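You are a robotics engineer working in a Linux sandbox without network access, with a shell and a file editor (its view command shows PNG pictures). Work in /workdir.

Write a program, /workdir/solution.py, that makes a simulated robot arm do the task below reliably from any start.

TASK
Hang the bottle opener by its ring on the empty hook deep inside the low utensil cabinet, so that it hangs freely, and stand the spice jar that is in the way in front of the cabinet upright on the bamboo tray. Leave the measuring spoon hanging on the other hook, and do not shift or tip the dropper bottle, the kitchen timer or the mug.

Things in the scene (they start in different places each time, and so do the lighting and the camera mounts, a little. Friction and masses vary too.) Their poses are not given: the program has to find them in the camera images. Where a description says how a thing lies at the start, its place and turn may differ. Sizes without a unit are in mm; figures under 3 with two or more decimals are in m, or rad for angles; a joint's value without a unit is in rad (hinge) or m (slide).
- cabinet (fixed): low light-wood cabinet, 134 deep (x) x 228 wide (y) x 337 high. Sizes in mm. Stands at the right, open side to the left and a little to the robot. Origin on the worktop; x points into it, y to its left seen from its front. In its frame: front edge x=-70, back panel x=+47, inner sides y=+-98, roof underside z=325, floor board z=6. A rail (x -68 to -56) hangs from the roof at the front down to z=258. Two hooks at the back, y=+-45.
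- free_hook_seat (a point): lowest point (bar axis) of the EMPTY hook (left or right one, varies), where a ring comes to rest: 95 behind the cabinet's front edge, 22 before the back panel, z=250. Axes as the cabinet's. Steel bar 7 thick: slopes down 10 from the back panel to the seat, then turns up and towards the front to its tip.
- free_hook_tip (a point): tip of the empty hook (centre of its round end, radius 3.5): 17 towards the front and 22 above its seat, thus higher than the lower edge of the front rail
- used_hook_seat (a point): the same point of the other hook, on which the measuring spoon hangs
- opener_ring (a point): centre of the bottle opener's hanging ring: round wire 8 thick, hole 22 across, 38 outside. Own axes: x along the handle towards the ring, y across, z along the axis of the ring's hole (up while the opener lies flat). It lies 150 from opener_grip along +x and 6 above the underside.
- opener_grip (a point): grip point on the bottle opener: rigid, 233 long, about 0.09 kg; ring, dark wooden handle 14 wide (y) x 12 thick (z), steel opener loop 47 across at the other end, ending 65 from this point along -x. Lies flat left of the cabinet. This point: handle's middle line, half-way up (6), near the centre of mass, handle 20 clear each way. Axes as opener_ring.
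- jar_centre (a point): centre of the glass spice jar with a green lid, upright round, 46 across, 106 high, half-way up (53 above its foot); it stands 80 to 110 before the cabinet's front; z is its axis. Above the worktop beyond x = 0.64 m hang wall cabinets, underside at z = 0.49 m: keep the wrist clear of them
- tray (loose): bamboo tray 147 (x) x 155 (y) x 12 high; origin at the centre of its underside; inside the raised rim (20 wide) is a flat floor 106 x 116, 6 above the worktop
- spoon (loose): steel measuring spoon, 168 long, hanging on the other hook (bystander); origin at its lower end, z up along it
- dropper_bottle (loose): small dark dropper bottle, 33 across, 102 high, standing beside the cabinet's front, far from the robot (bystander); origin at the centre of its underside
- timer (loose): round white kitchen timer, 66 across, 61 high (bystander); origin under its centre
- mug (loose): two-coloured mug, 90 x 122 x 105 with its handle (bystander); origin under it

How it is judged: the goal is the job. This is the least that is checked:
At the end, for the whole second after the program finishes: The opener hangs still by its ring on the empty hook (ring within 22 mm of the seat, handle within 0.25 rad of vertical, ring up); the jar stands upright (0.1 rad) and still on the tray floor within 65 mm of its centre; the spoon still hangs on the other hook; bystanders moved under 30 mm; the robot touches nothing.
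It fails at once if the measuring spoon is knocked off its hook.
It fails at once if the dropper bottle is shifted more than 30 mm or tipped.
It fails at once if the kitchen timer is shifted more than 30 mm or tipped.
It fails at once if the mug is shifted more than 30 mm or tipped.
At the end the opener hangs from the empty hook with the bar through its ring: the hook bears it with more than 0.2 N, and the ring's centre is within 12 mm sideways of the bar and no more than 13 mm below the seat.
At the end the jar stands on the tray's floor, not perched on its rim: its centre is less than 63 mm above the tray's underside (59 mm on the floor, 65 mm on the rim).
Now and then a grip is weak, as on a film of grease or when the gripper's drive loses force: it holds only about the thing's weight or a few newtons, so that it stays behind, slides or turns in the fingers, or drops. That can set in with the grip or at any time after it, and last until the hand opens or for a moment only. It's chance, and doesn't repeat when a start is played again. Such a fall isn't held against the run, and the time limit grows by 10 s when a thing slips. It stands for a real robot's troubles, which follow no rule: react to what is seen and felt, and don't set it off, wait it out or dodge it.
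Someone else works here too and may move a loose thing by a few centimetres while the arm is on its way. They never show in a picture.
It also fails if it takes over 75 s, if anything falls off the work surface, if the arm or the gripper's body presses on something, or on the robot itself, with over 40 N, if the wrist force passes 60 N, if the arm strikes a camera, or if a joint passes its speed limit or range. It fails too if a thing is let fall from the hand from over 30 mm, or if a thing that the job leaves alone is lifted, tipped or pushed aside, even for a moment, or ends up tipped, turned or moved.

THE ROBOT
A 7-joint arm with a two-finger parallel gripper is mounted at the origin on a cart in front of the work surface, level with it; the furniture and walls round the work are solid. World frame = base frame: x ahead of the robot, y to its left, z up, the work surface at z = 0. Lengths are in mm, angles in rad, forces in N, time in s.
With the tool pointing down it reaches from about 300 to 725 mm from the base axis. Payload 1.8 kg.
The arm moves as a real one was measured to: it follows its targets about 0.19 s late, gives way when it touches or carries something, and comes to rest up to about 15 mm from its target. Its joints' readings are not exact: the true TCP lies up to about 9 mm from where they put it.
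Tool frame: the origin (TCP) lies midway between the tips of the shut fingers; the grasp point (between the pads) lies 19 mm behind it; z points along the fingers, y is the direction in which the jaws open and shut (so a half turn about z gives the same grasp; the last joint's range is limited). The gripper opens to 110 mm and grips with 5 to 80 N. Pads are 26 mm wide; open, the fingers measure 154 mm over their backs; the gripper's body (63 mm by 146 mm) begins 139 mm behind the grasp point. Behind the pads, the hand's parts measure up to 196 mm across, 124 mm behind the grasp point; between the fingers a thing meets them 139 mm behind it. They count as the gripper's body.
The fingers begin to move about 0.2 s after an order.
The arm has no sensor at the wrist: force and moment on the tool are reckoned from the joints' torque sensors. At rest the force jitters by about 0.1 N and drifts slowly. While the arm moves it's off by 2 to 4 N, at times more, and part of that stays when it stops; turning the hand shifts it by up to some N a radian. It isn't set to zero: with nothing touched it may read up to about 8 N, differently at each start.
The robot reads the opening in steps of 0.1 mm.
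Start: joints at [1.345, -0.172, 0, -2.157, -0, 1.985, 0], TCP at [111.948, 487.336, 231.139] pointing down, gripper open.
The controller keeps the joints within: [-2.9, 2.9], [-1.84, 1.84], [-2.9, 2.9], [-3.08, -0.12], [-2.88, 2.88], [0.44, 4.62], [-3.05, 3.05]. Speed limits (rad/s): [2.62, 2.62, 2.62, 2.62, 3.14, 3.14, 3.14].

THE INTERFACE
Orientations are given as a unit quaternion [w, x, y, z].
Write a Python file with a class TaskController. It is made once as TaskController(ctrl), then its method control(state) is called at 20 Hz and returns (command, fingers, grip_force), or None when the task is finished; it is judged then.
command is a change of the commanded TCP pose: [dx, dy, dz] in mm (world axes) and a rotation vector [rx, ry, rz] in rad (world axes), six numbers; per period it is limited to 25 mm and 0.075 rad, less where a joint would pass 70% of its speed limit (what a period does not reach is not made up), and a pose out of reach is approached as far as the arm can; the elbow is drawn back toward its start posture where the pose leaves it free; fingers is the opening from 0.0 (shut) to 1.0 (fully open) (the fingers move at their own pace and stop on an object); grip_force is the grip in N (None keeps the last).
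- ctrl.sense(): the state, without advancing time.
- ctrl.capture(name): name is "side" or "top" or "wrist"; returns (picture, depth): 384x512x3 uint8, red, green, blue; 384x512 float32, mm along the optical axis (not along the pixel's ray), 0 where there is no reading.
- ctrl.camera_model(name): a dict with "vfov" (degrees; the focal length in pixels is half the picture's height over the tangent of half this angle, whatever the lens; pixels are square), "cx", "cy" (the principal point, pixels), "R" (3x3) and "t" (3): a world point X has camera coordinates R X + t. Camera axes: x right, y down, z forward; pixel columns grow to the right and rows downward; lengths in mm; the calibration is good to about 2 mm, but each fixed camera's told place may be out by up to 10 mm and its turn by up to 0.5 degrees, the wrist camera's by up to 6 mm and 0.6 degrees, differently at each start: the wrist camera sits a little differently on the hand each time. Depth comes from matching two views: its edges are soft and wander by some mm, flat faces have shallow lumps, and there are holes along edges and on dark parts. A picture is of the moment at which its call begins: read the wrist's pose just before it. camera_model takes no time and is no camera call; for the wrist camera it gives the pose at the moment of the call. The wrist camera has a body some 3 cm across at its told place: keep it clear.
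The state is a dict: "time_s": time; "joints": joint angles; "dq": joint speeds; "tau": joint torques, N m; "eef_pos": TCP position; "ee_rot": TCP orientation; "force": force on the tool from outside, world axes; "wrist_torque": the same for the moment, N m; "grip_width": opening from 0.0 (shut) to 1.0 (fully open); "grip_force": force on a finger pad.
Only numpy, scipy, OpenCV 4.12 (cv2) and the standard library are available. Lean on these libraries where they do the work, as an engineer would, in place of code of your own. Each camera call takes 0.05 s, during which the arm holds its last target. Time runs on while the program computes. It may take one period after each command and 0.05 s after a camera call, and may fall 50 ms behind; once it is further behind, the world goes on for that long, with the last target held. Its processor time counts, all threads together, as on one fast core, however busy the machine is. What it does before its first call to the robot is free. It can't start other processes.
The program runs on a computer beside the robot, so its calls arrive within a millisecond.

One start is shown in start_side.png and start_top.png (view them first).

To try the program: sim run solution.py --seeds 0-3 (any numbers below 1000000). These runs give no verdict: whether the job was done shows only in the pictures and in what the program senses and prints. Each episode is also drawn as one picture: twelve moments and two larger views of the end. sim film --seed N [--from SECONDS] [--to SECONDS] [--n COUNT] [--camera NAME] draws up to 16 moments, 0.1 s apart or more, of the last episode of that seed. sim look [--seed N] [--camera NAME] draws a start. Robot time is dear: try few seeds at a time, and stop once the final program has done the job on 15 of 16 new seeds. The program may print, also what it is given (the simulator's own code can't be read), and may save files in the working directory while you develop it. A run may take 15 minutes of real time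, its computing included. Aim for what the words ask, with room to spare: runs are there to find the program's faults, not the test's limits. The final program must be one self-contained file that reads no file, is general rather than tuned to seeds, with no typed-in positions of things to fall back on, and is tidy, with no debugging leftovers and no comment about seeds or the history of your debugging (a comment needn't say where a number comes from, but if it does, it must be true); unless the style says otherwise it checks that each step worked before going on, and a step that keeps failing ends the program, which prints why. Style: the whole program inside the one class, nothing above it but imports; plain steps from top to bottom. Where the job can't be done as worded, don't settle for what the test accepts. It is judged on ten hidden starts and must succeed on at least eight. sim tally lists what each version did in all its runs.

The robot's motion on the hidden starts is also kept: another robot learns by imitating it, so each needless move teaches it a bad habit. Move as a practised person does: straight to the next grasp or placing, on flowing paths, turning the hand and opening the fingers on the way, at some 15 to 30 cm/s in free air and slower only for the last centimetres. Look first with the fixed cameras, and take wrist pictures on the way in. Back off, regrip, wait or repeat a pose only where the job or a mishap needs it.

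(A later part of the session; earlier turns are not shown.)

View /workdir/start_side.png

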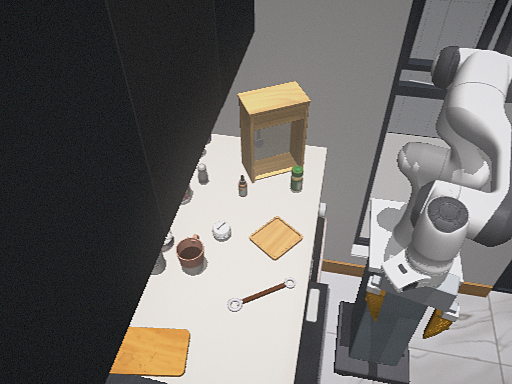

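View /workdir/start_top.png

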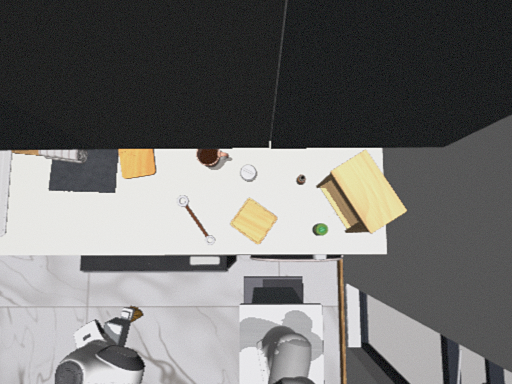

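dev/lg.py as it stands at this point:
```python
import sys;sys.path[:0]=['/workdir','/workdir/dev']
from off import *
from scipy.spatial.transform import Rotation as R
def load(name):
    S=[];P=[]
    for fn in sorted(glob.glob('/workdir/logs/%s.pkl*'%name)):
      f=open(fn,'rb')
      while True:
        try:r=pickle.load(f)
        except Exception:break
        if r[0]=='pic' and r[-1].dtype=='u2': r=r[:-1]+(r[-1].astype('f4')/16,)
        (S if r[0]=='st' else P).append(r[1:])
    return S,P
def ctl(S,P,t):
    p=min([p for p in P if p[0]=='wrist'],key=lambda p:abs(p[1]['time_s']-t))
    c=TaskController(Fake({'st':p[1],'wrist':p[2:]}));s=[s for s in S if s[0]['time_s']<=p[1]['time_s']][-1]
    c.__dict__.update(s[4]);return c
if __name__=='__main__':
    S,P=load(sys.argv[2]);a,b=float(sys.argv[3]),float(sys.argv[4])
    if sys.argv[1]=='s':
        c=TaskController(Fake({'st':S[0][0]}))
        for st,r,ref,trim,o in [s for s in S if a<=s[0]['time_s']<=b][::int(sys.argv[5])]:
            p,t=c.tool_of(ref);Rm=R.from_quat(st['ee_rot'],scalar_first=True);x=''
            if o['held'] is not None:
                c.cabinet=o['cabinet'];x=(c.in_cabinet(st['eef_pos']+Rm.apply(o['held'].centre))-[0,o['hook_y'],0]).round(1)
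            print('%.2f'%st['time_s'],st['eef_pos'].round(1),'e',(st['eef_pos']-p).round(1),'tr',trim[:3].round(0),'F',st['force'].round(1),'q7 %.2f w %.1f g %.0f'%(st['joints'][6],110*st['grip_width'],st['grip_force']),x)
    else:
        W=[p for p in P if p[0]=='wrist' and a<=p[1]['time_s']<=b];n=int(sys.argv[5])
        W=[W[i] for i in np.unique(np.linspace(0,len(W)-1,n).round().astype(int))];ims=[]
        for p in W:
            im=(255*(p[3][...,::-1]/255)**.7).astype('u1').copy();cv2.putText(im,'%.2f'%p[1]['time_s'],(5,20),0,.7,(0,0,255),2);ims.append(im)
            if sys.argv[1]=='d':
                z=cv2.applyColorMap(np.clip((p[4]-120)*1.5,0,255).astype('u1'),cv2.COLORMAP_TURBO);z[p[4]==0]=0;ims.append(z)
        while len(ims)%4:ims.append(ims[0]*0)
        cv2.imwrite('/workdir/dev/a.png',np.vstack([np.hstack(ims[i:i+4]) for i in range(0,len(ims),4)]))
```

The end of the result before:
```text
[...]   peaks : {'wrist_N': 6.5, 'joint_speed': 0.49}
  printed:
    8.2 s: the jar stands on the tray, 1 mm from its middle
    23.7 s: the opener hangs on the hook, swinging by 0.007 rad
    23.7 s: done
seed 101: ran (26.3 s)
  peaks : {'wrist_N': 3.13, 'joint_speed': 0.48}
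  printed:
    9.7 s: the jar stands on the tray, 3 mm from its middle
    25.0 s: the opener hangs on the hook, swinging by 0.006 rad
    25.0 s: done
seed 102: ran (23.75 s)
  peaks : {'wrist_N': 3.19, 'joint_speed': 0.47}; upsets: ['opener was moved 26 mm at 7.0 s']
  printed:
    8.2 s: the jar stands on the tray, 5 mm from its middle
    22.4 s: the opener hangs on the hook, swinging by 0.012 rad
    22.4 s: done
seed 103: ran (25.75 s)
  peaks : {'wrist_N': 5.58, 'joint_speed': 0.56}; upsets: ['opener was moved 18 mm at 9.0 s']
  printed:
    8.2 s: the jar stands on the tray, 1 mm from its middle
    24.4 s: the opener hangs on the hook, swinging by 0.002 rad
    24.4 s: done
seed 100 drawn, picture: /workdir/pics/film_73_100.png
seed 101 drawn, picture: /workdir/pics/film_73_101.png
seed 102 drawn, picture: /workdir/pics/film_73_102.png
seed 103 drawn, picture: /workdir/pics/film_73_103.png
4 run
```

```bash
cd /workdir && cat > dev/ends.py <<'E'
import sys,glob,cv2,numpy as np,os
ims=[]
for s in sys.argv[1:]:
    f=max(glob.glob('/workdir/pics/film_*_%s.png'%s),key=os.path.getmtime);im=cv2.imread(f)[675:];im=cv2.resize(im,None,fx=.8,fy=.8,interpolation=cv2.INTER_AREA);cv2.putText(im,s,(200,30),0,1,(0,0,255),2);ims.append(im)
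while len(ims)%2:ims.append(ims[0]*0)
cv2.imwrite('/workdir/dev/a.png',np.vstack([np.hstack(ims[i:i+2]) for i in range(0,len(ims),2)]))
E
sim run solution.py --seeds 104-107 2>&1 | tee -a dev/final.txt | sed 's/(forces smoothed.*limit)//' | grep -v drawn; python3 dev/ends.py 100 101 102 103 104 105 106 107
```

View /workdir/dev/a.png

```text
seed 104: ran (25.4 s)
  peaks : {'wrist_N': 3.12, 'joint_speed': 0.45}
  printed:
    9.7 s: the jar stands on the tray, 5 mm from its middle
    24.1 s: the opener hangs on the hook, swinging by 0.009 rad
    24.1 s: done
seed 105: ran (25.55 s)
  peaks : {'wrist_N': 6.09, 'joint_speed': 0.39}; upsets: ['opener was moved 29 mm at 9.2 s']
  printed:
    8.1 s: the jar stands on the tray, 1 mm from its middle
    24.2 s: the opener hangs on the hook, swinging by 0.008 rad
    24.2 s: done
seed 106: ran (24.25 s)
  peaks : {'wrist_N': 5.1, 'joint_speed': 0.57}
  printed:
    8.4 s: the jar stands on the tray, 10 mm from its middle
    22.9 s: the opener hangs on the hook, swinging by 0.004 rad
    22.9 s: done
seed 107: ran (23.3 s)
  peaks : {'wrist_N': 6.08, 'joint_speed': 0.56}
  printed:
    9.3 s: the jar stands on the tray, 8 mm from its middle
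    22.0 s: the opener hangs on the hook, swinging by 0.003 rad
    22.0 s: done
4 run
```

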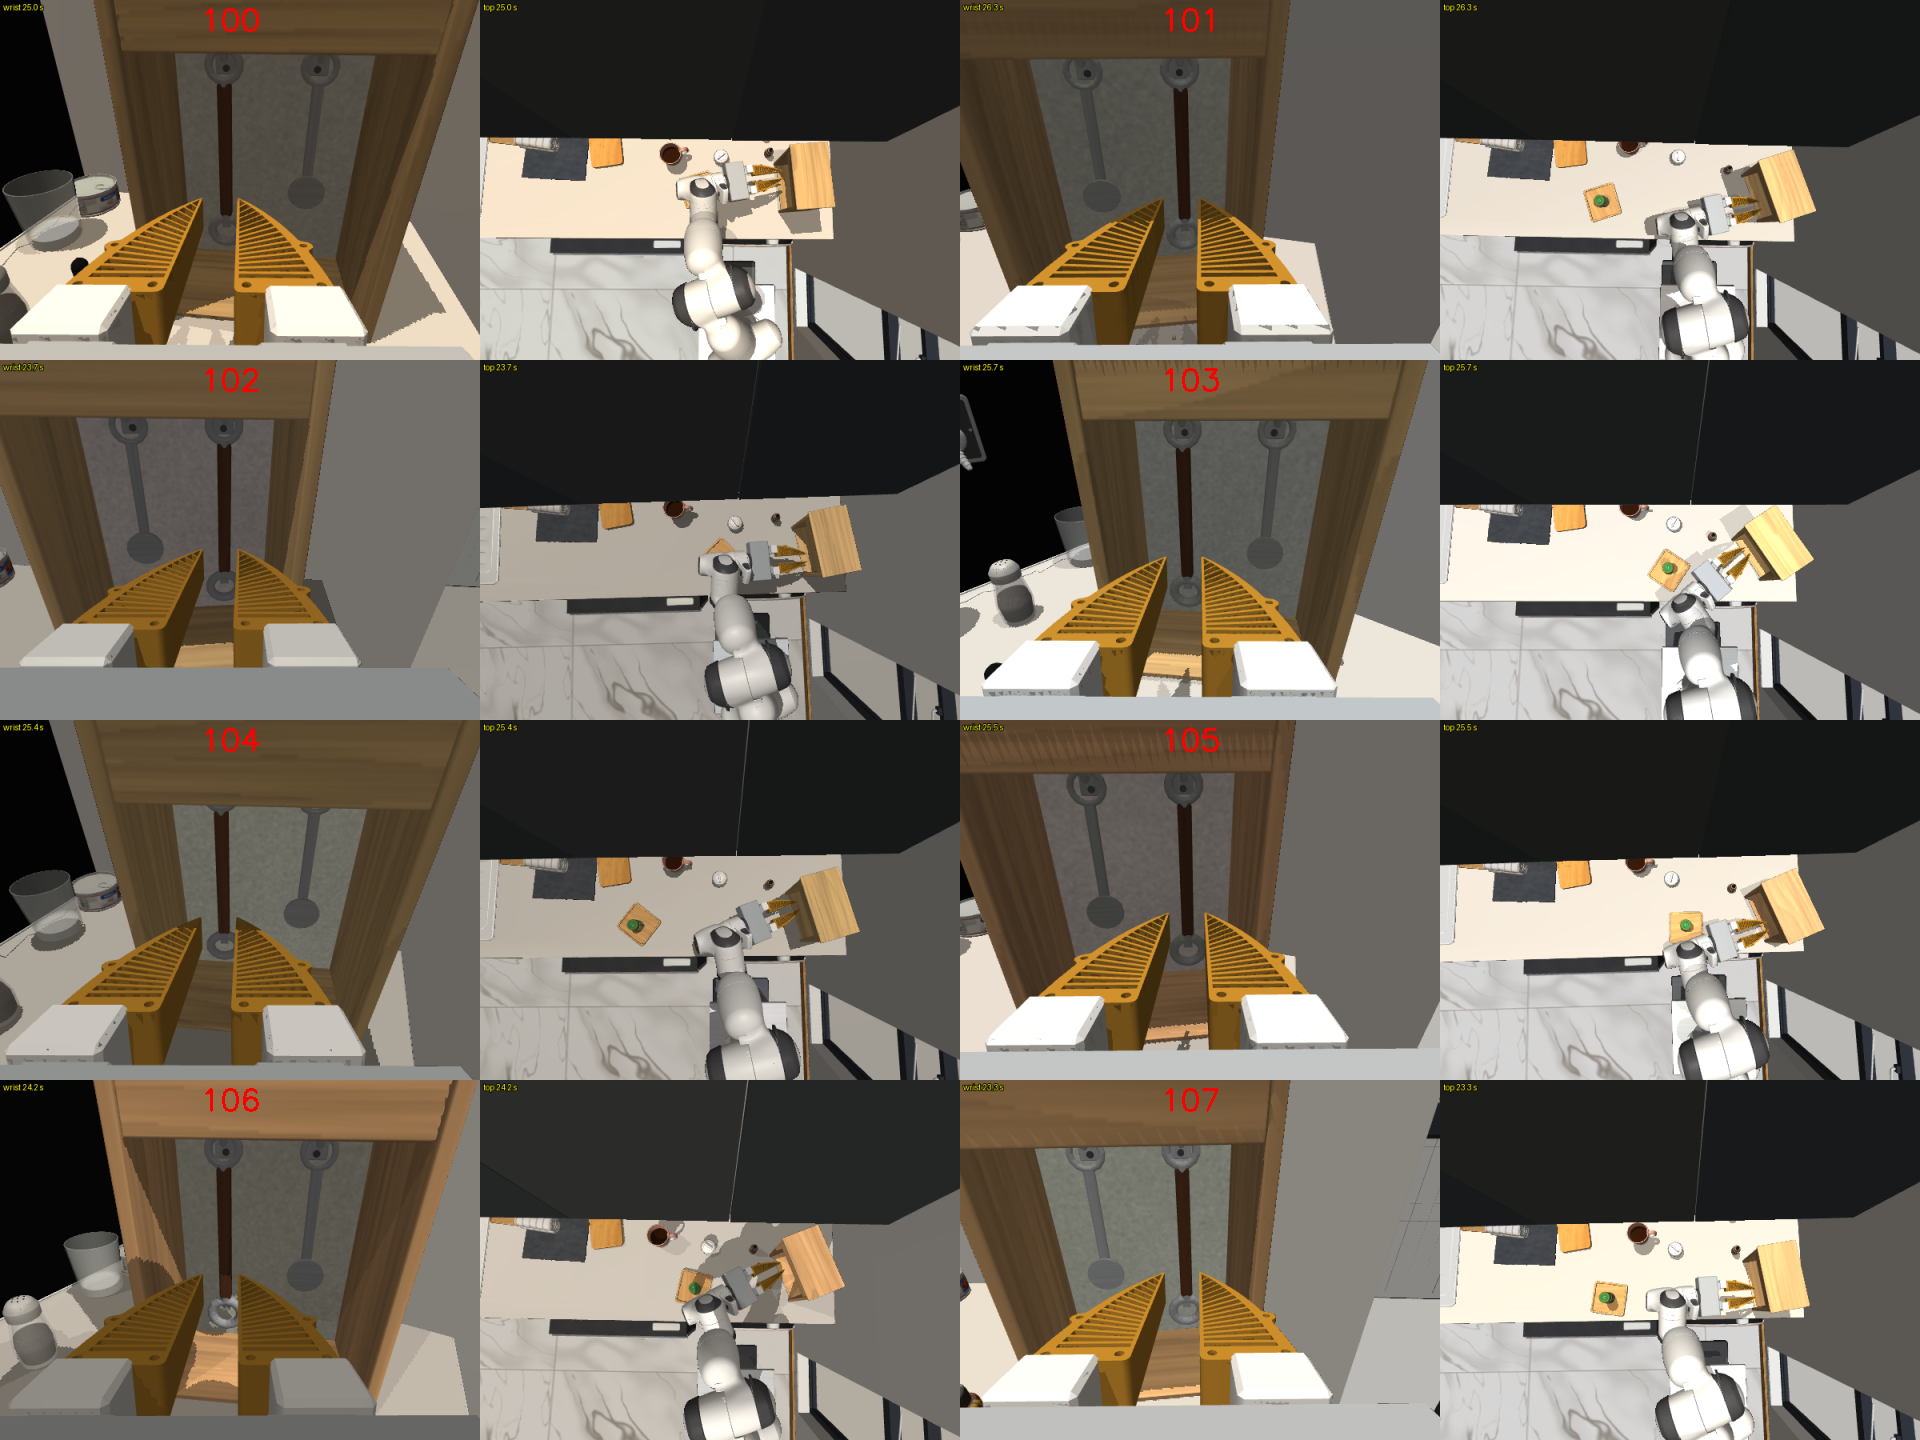

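```bash
cd /workdir && sim run solution.py --seeds 108-111 2>&1 | tee -a dev/final.txt | sed 's/(forces smoothed.*limit)//' | grep -v drawn; sim film --seed 100 --from 19 --to 25 --n 4 --camera side; sim film --seed 102 --from 18 --to 23.7 --n 4 --camera side; python3 -c "
import cv2,glob,os,numpy as np
F=[max(glob.glob('pics/part_*_%d.png'%s),key=os.path.getmtime) for s in (100,102)]
cv2.imwrite('dev/b.png',np.vstack([cv2.imread(f) for f in F]))"
```

View /workdir/dev/b.png

```text
seed 108: ran (23.45 s)
  peaks : {'wrist_N': 4.82, 'joint_speed': 0.43}; upsets: ['opener was moved 27 mm at 2.1 s']
  printed:
    8.5 s: the jar stands on the tray, 6 mm from its middle
    22.1 s: the opener hangs on the hook, swinging by 0.002 rad
    22.1 s: done
seed 109: ran (24.2 s)
  peaks : {'wrist_N': 4.37, 'joint_speed': 0.54}
  printed:
    8.8 s: the jar stands on the tray, 4 mm from its middle
    22.9 s: the opener hangs on the hook, swinging by 0.005 rad
    22.9 s: done
seed 110: ran (26.05 s)
  peaks : {'wrist_N': 4.59, 'joint_speed': 0.52}
  printed:
    6.4 s: the jar has slipped
    11.8 s: the jar stands on the tray, 2 mm from its middle
    24.8 s: the opener hangs on the hook, swinging by 0.007 rad
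    24.8 s: done
seed 111: ran (25.3 s)
  peaks : {'wrist_N': 4.0, 'joint_speed': 0.47}
  printed:
    9.7 s: the jar stands on the tray, 5 mm from its middle
    24.0 s: the opener hangs on the hook, swinging by 0.004 rad
    24.0 s: done
4 run
picture: /workdir/pics/part_2_100.png
picture: /workdir/pics/part_3_102.png
```

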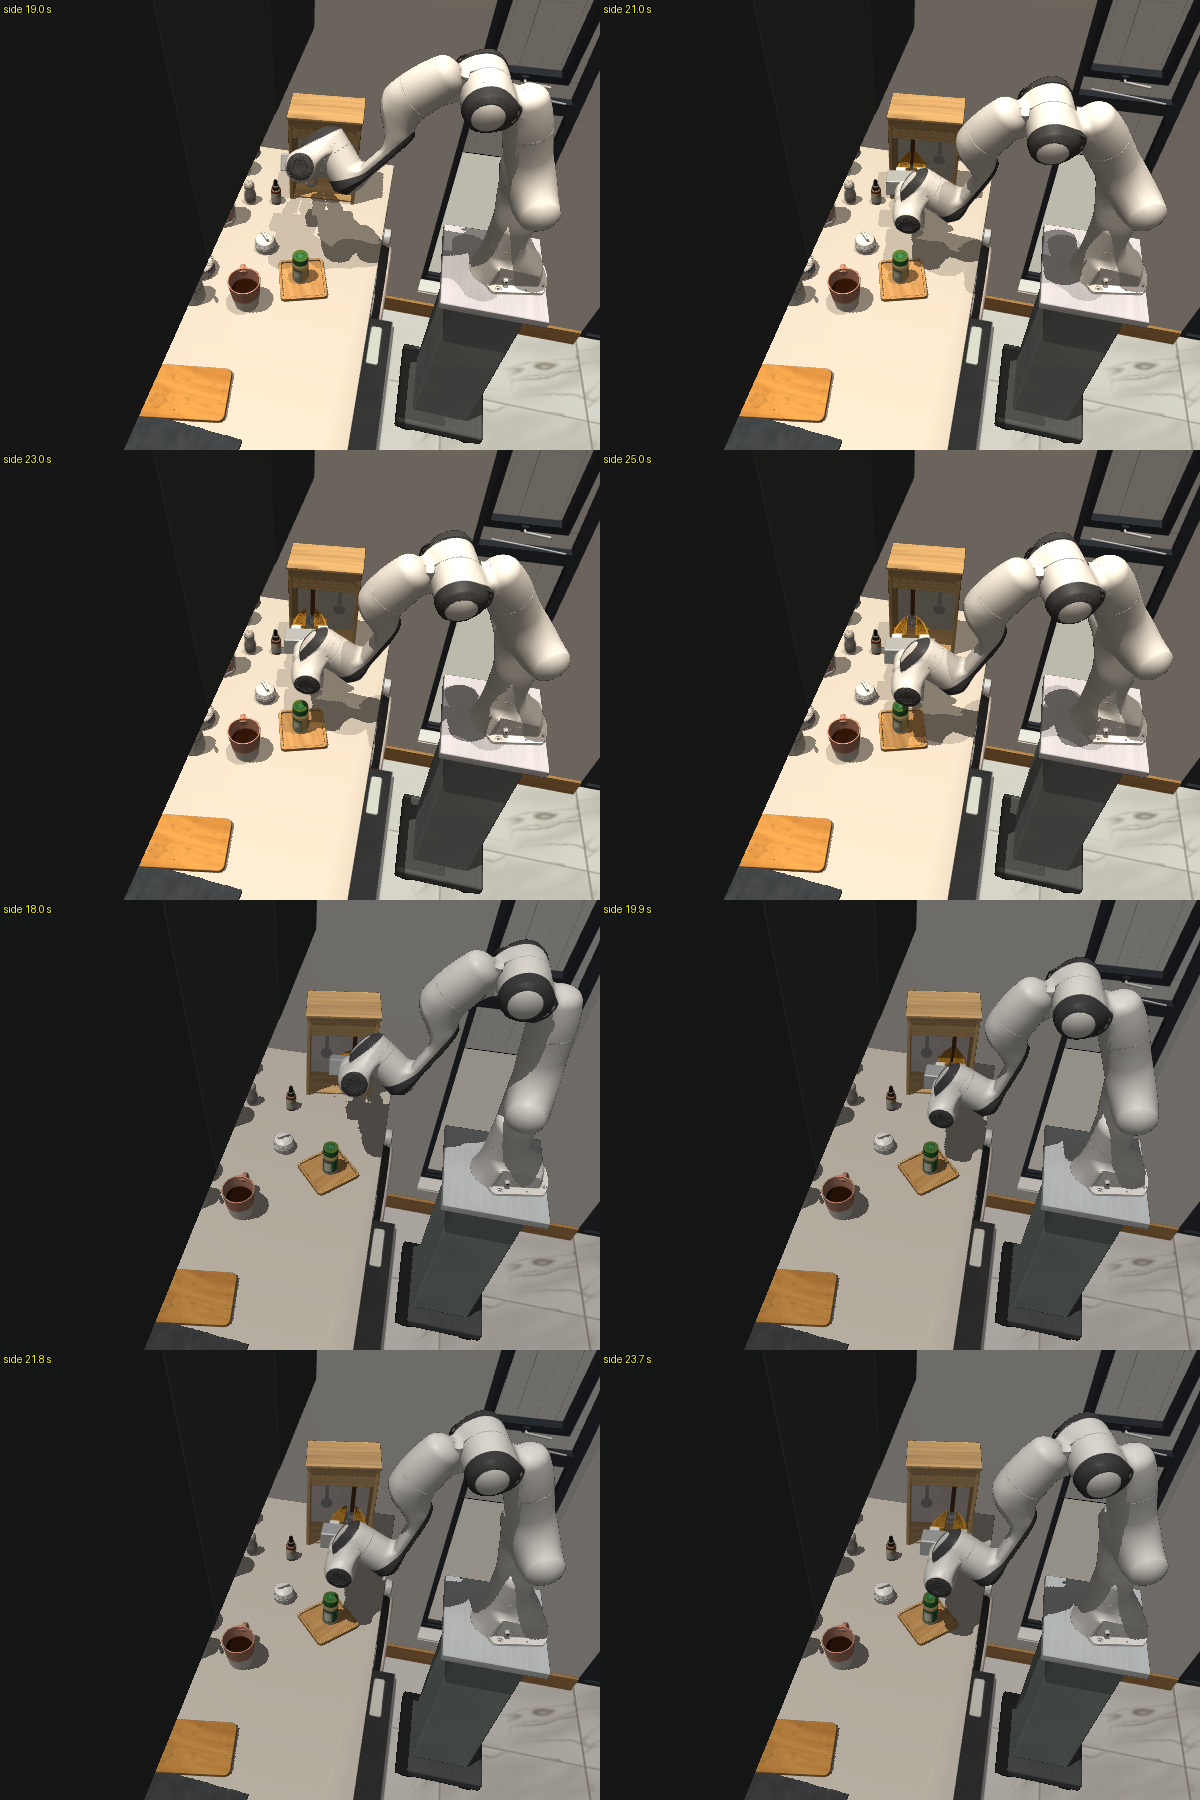

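```bash
cd /workdir && sim run solution.py --seeds 112-115 2>&1 | tee -a dev/final.txt | sed 's/(forces smoothed.*limit)//' | grep -v drawn; python3 dev/ends.py 108 109 110 111 112 113 114 115; sim tally
```

View /workdir/dev/a.png

```text
seed 112: ran (24.05 s)
  peaks : {'wrist_N': 5.37, 'joint_speed': 0.42}
  printed:
    9.7 s: the jar stands on the tray, 5 mm from its middle
    22.8 s: the opener hangs on the hook, swinging by 0.004 rad
    22.8 s: done
seed 113: ran (24.5 s)
  peaks : {'wrist_N': 4.01, 'joint_speed': 0.46}
  printed:
    8.2 s: the jar stands on the tray, 4 mm from its middle
    23.2 s: the opener hangs on the hook, swinging by 0.008 rad
    23.2 s: done
seed 114: ran (25.0 s)
  peaks : {'wrist_N': 5.7, 'joint_speed': 0.54}
  printed:
    9.8 s: the jar stands on the tray, 6 mm from its middle
    23.7 s: the opener hangs on the hook, swinging by 0.004 rad
    23.7 s: done
seed 115: ran (23.3 s)
  peaks : {'wrist_N': 6.16, 'joint_speed': 0.52}
  printed:
    8.1 s: the jar stands on the tray, 4 mm from its middle
    22.0 s: the opener hangs on the hook, swinging by 0.005 rad
    22.0 s: done
4 run
versions 1-6: 39 runs
version 7, dev/dev.py: 4 runs, on seeds 1-4; peak wrist force 8 N, highest fall 0 mm, largest shift of a thing to be left alone 0 mm
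version 8, dev/dev.py: 4 runs, on seeds 4-7; peak wrist force 15 N, highest fall 1 mm, largest shift of a thing to be left alone 0 mm
version 9, dev/dev.py: 4 runs, on seeds 5,8-10; peak wrist force 7 N, highest fall 0 mm, largest shift of a thing to be left alone 0 mm
version 10, dev/dev.py: 6 runs, on seeds 11-16; peak wrist force 8 N, highest fall 0 mm, largest shift of a thing to be left alone 0 mm
version 11, dev/inject.py: 2 runs, on seeds 17-18; peak wrist force 9 N, highest fall 1026 mm, largest shift of a thing to be left alone 0 mm
version 12, dev/inject.py: 2 runs, on seeds 19-20; peak wrist force 4 N, highest fall 87 mm, largest shift of a thing to be left alone 0 mm
version 13, dev/inject.py: 2 runs, on seeds 21-22; peak wrist force 14 N, highest fall 857 mm, largest shift of a thing to be left alone 0 mm
version 14, dev/inject.py: 2 runs, on seeds 21-22; peak wrist force 6 N, highest fall 2 mm, largest shift of a thing to be left alone 0 mm
version 15, dev/inject.py: 1 runs, on seeds 23; peak wrist force 6 N, highest fall 62 mm, largest shift of a thing to be left alone 0 mm
version 16, dev/inject.py: 1 runs, on seeds 19; peak wrist force 4 N, highest fall 81 mm, largest shift of a thing to be left alone 0 mm
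version 17, dev/inject.py: 2 runs, on seeds 23-24; peak wrist force 6 N, highest fall 78 mm, largest shift of a thing to be left alone 0 mm
version 18, solution.py as it stands: 16 runs, on seeds 100-115; peak wrist force 6 N, highest fall 0 mm, largest shift of a thing to be left alone 0 mm
```

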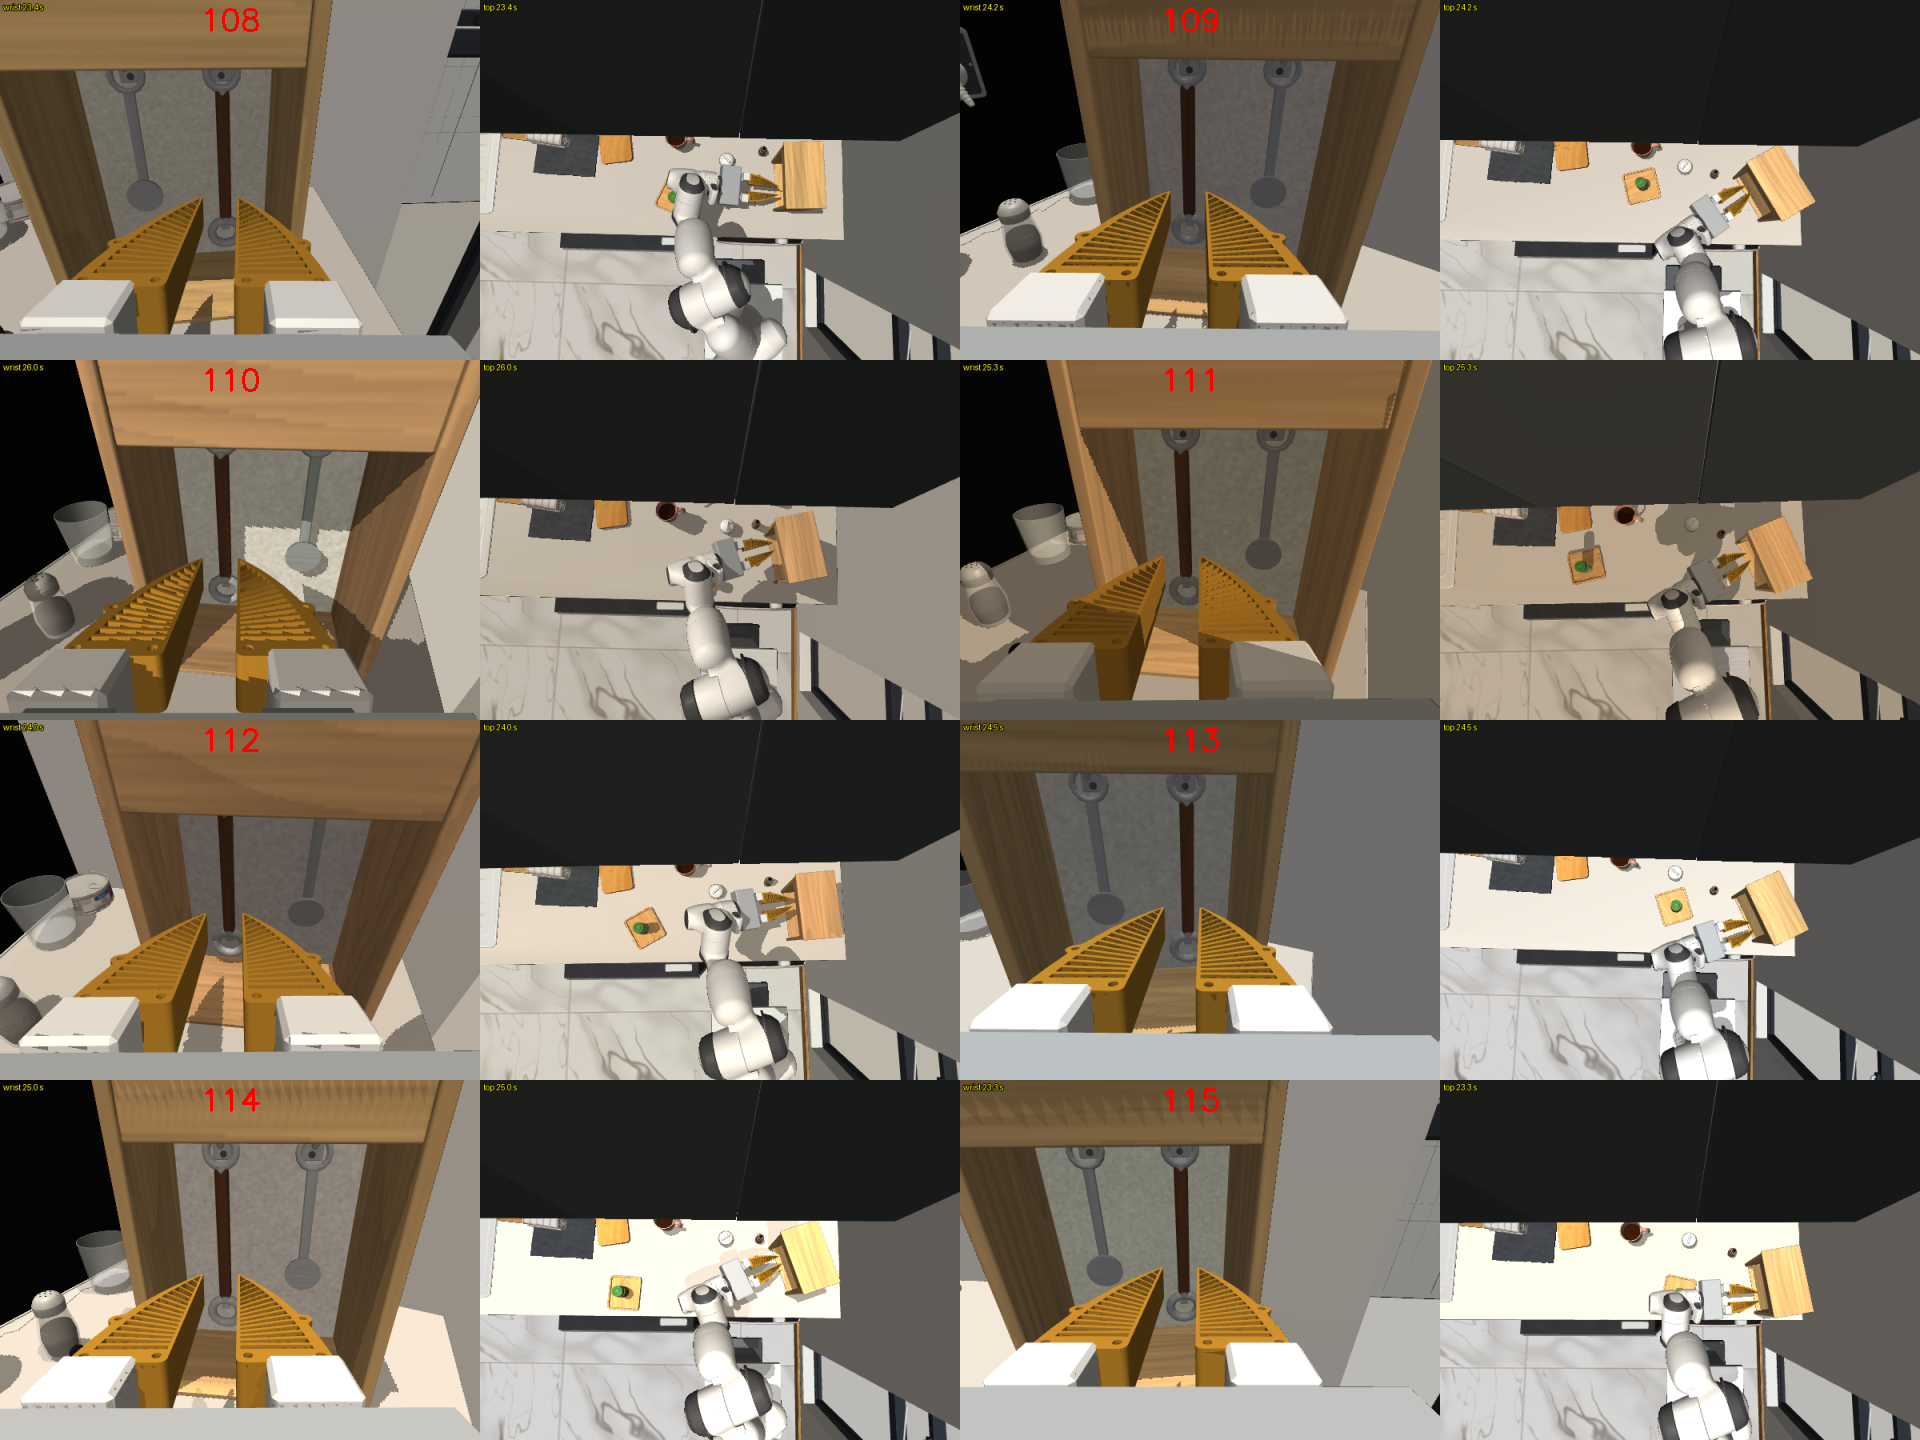

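```bash
cd /workdir && sim film --seed 110 --from 5 --to 26 --n 4 --camera side; sim film --seed 115 --from 18 --to 23.3 --n 4 --camera side; python3 -c "
import cv2,glob,os,numpy as np
F=[max(glob.glob('pics/part_*_%d.png'%s),key=os.path.getmtime) for s in (110,115)]
cv2.imwrite('dev/b.png',np.hstack([cv2.imread(f) for f in F]))"; head -10 solution.py; wc -l solution.py; grep -n "open(\|pickle\|DBG" solution.py; grep -n "^seed" dev/runs.txt | cut -c1-170
```

View /workdir/dev/b.png

View /workdir/pics/film_63_22.png

```text
picture: /workdir/pics/part_4_110.png
picture: /workdir/pics/part_5_115.png
from collections import deque
from itertools import product
from types import SimpleNamespace

import cv2
import numpy as np
from scipy.optimize import least_squares
from scipy.spatial.transform import Rotation


1252 solution.py
1:seed 0: stopped at 5.31 s: the arm or the gripper's body pressed on something with over 40 N (gripper body/arm wrist3 on cabinet_c3) (5.31 s)
12:seed 5: stopped at 4.23 s: the arm or the gripper's body pressed on something with over 40 N (gripper body/arm wrist3 on cabinet_c3) (4.23 s)
19:seed 0 drawn, picture: /workdir/pics/film_35_0.png
20:seed 5 drawn, picture: /workdir/pics/film_35_5.png
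22:seed 0: ran (11.05 s)
43:seed 5: ran (18.25 s)
72:seed 0 drawn, picture: /workdir/pics/film_37_0.png
73:seed 5 drawn, picture: /workdir/pics/film_37_5.png
75:seed 0: stopped at 22.10 s: the program stopped with an error, or used up its computing time (22.1 s)
144:seed 5: ran (17.2 s)
175:seed 0 drawn, picture: /workdir/pics/film_39_0.png
176:seed 5 drawn, picture: /workdir/pics/film_39_5.png
178:seed 1: ran (22.85 s)
230:seed 2: ran (25.65 s)
290:seed 3: ran (22.15 s)
339:seed 4: ran (32.95 s)
448:seed 1 drawn, picture: /workdir/pics/film_43_1.png
449:seed 2 drawn, picture: /workdir/pics/film_43_2.png
450:seed 3 drawn, picture: /workdir/pics/film_43_3.png
451:seed 4 drawn, picture: /workdir/pics/film_43_4.png
453:seed 4: ran (31.1 s)
515:seed 5: ran (36.05 s)
582:seed 6: ran (30.15 s)
636:seed 7: ran (24.15 s)
683:seed 4 drawn, picture: /workdir/pics/film_47_4.png
684:seed 5 drawn, picture: /workdir/pics/film_47_5.png
685:seed 6 drawn, picture: /workdir/pics/film_47_6.png
686:seed 7 drawn, picture: /workdir/pics/film_47_7.png
688:seed 5: ran (24.0 s)
737:seed 8: ran (24.15 s)
789:seed 9: ran (26.2 s)
851:seed 10: ran (23.75 s)
902:seed 5 drawn, picture: /workdir/pics/film_51_5.png
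903:seed 8 drawn, picture: /workdir/pics/film_51_8.png
904:seed 9 drawn, picture: /workdir/pics/film_51_9.png
905:seed 10 drawn, picture: /workdir/pics/film_51_10.png
907:seed 11: ran (24.7 s)
964:seed 12: ran (29.8 s)
1023:seed 13: ran (28.2 s)
1076:seed 14: ran (29.5 s)
1133:seed 15: ran (24.25 s)
1187:seed 16: ran (23.15 s)
1240:seed 11 drawn, picture: /workdir/pics/film_57_11.png
1241:seed 12 drawn, picture: /workdir/pics/film_57_12.png
1242:seed 13 drawn, picture: /workdir/pics/film_57_13.png
1243:seed 14 drawn, picture: /workdir/pics/film_57_14.png
1244:seed 15 drawn, picture: /workdir/pics/film_57_15.png
1245:seed 16 drawn, picture: /workdir/pics/film_57_16.png
1247:seed 17: ran (10.5 s)
1268:seed 18: ran (30.3 s)
1329:seed 17 drawn, picture: /workdir/pics/film_59_17.png
1330:seed 18 drawn, picture: /workdir/pics/film_59_18.png
1332:seed 19: ran (18.85 s)
1368:seed 20: ran (29.7 s)
1439:seed 19 drawn, picture: /workdir/pics/film_61_19.png
1440:seed 20 drawn, picture: /workdir/pics/film_61_20.png
1442:seed 21: stopped at 12.44 s: the arm or the gripper's body pressed on something with over 40 N (arm wrist2 on cabinet_c3) (12.44 s)
1462:seed 22: ran (33.15 s)
1512:seed 21 drawn, picture: /workdir/pics/film_63_21.png
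1513:seed 22 drawn, picture: /workdir/pics/film_63_22.png
1515:seed 21: ran (32.7 s)
1582:seed 22: ran (21.3 s)
1624:seed 21 drawn, picture: /workdir/pics/film_65_21.png
1625:seed 22 drawn, picture: /workdir/pics/film_65_22.png
1627:seed 23: ran (19.0 s)
1672:seed 23 drawn, picture: /workdir/pics/film_66_23.png
1674:seed 19: ran (32.55 s)
1738:seed 19 drawn, picture: /workdir/pics/film_67_19.png
1740:seed 23: ran (41.5 s)
1816:seed 24: ran (26.0 s)
1875:seed 23 drawn, picture: /workdir/pics/film_69_23.png
1876:seed 24 drawn, picture: /workdir/pics/film_69_24.png
```

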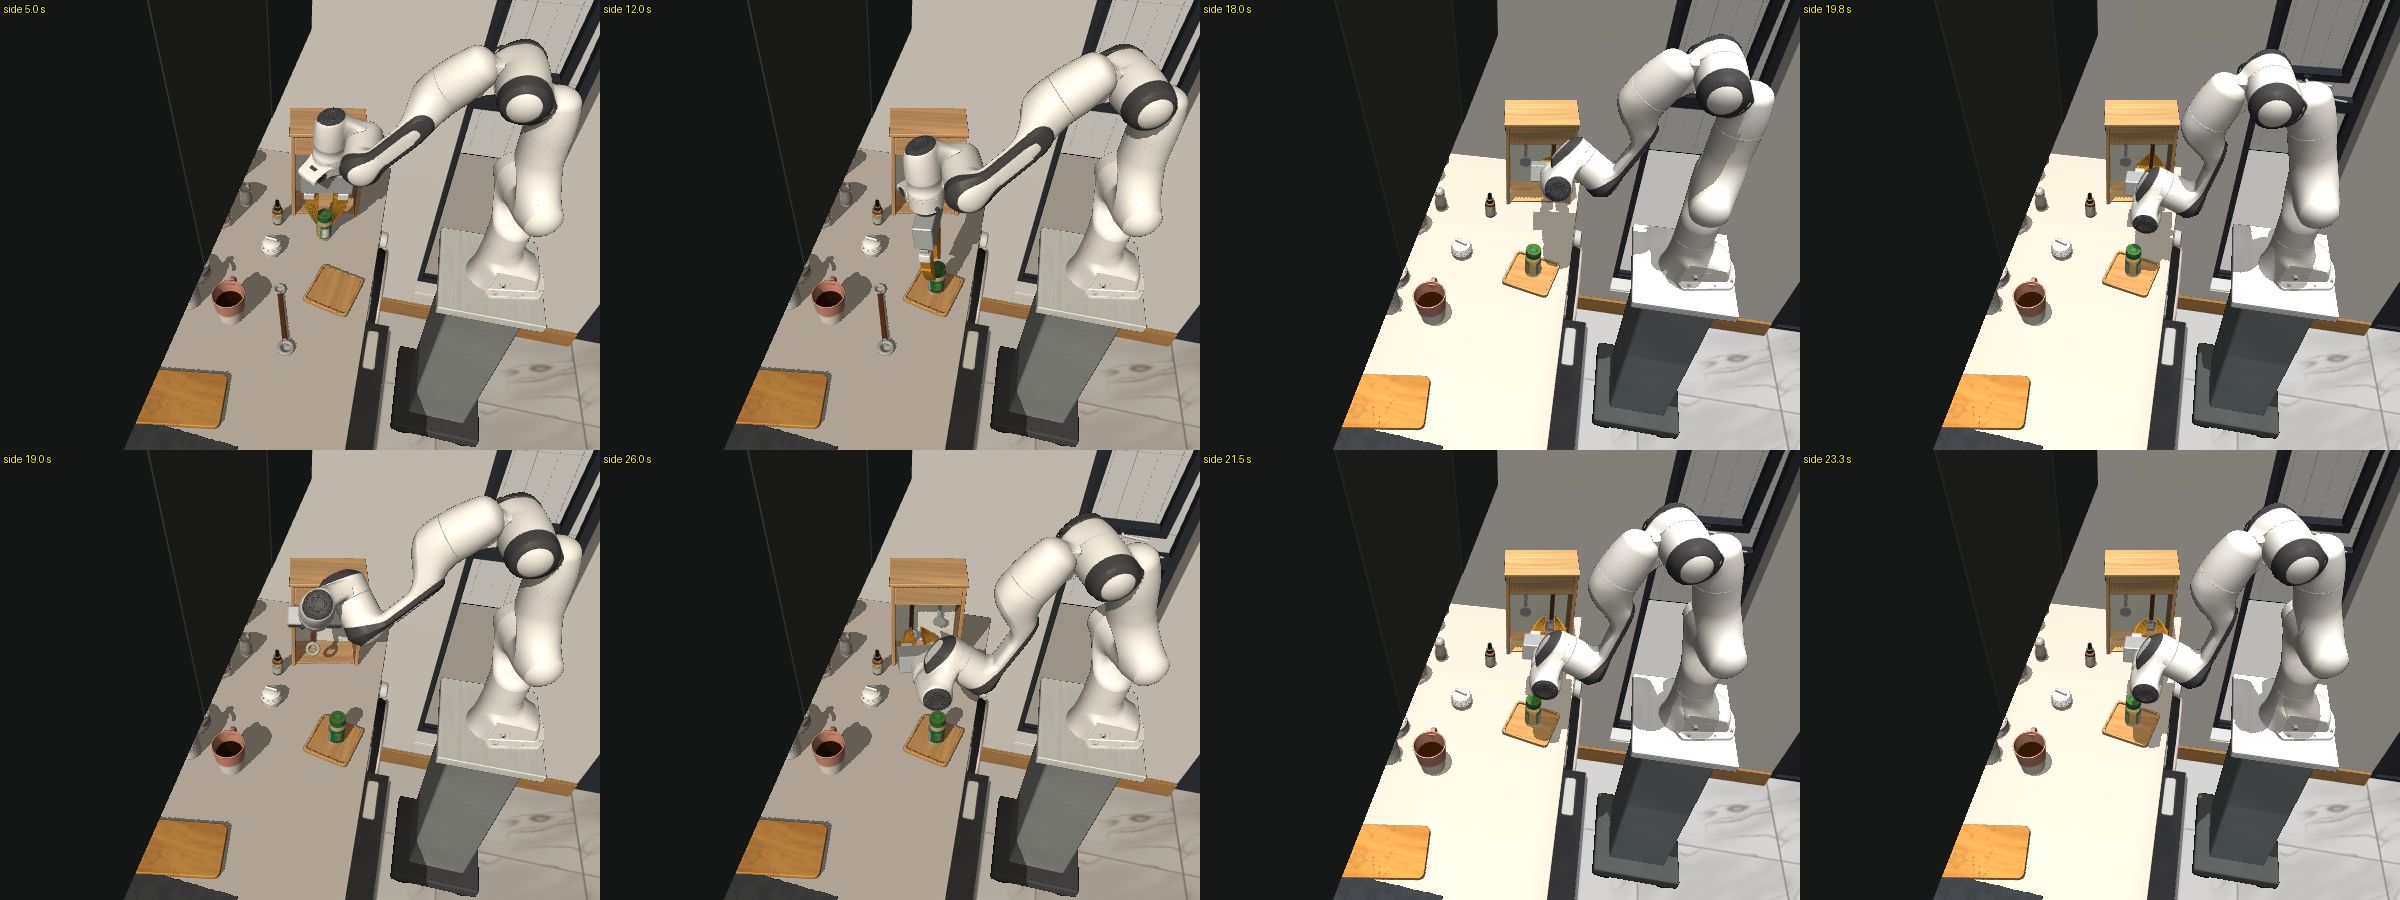

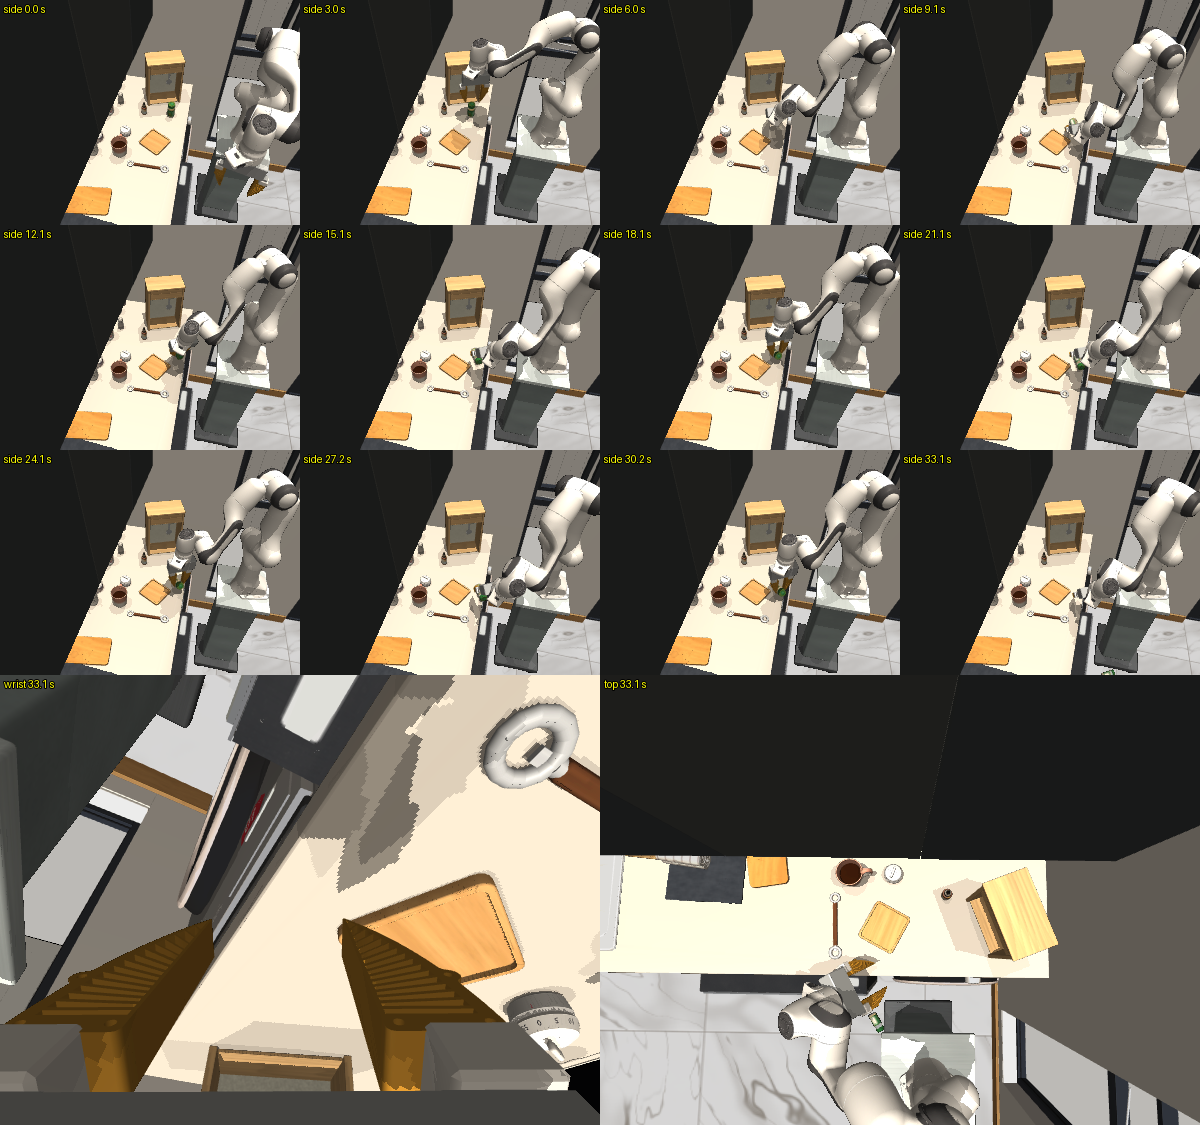

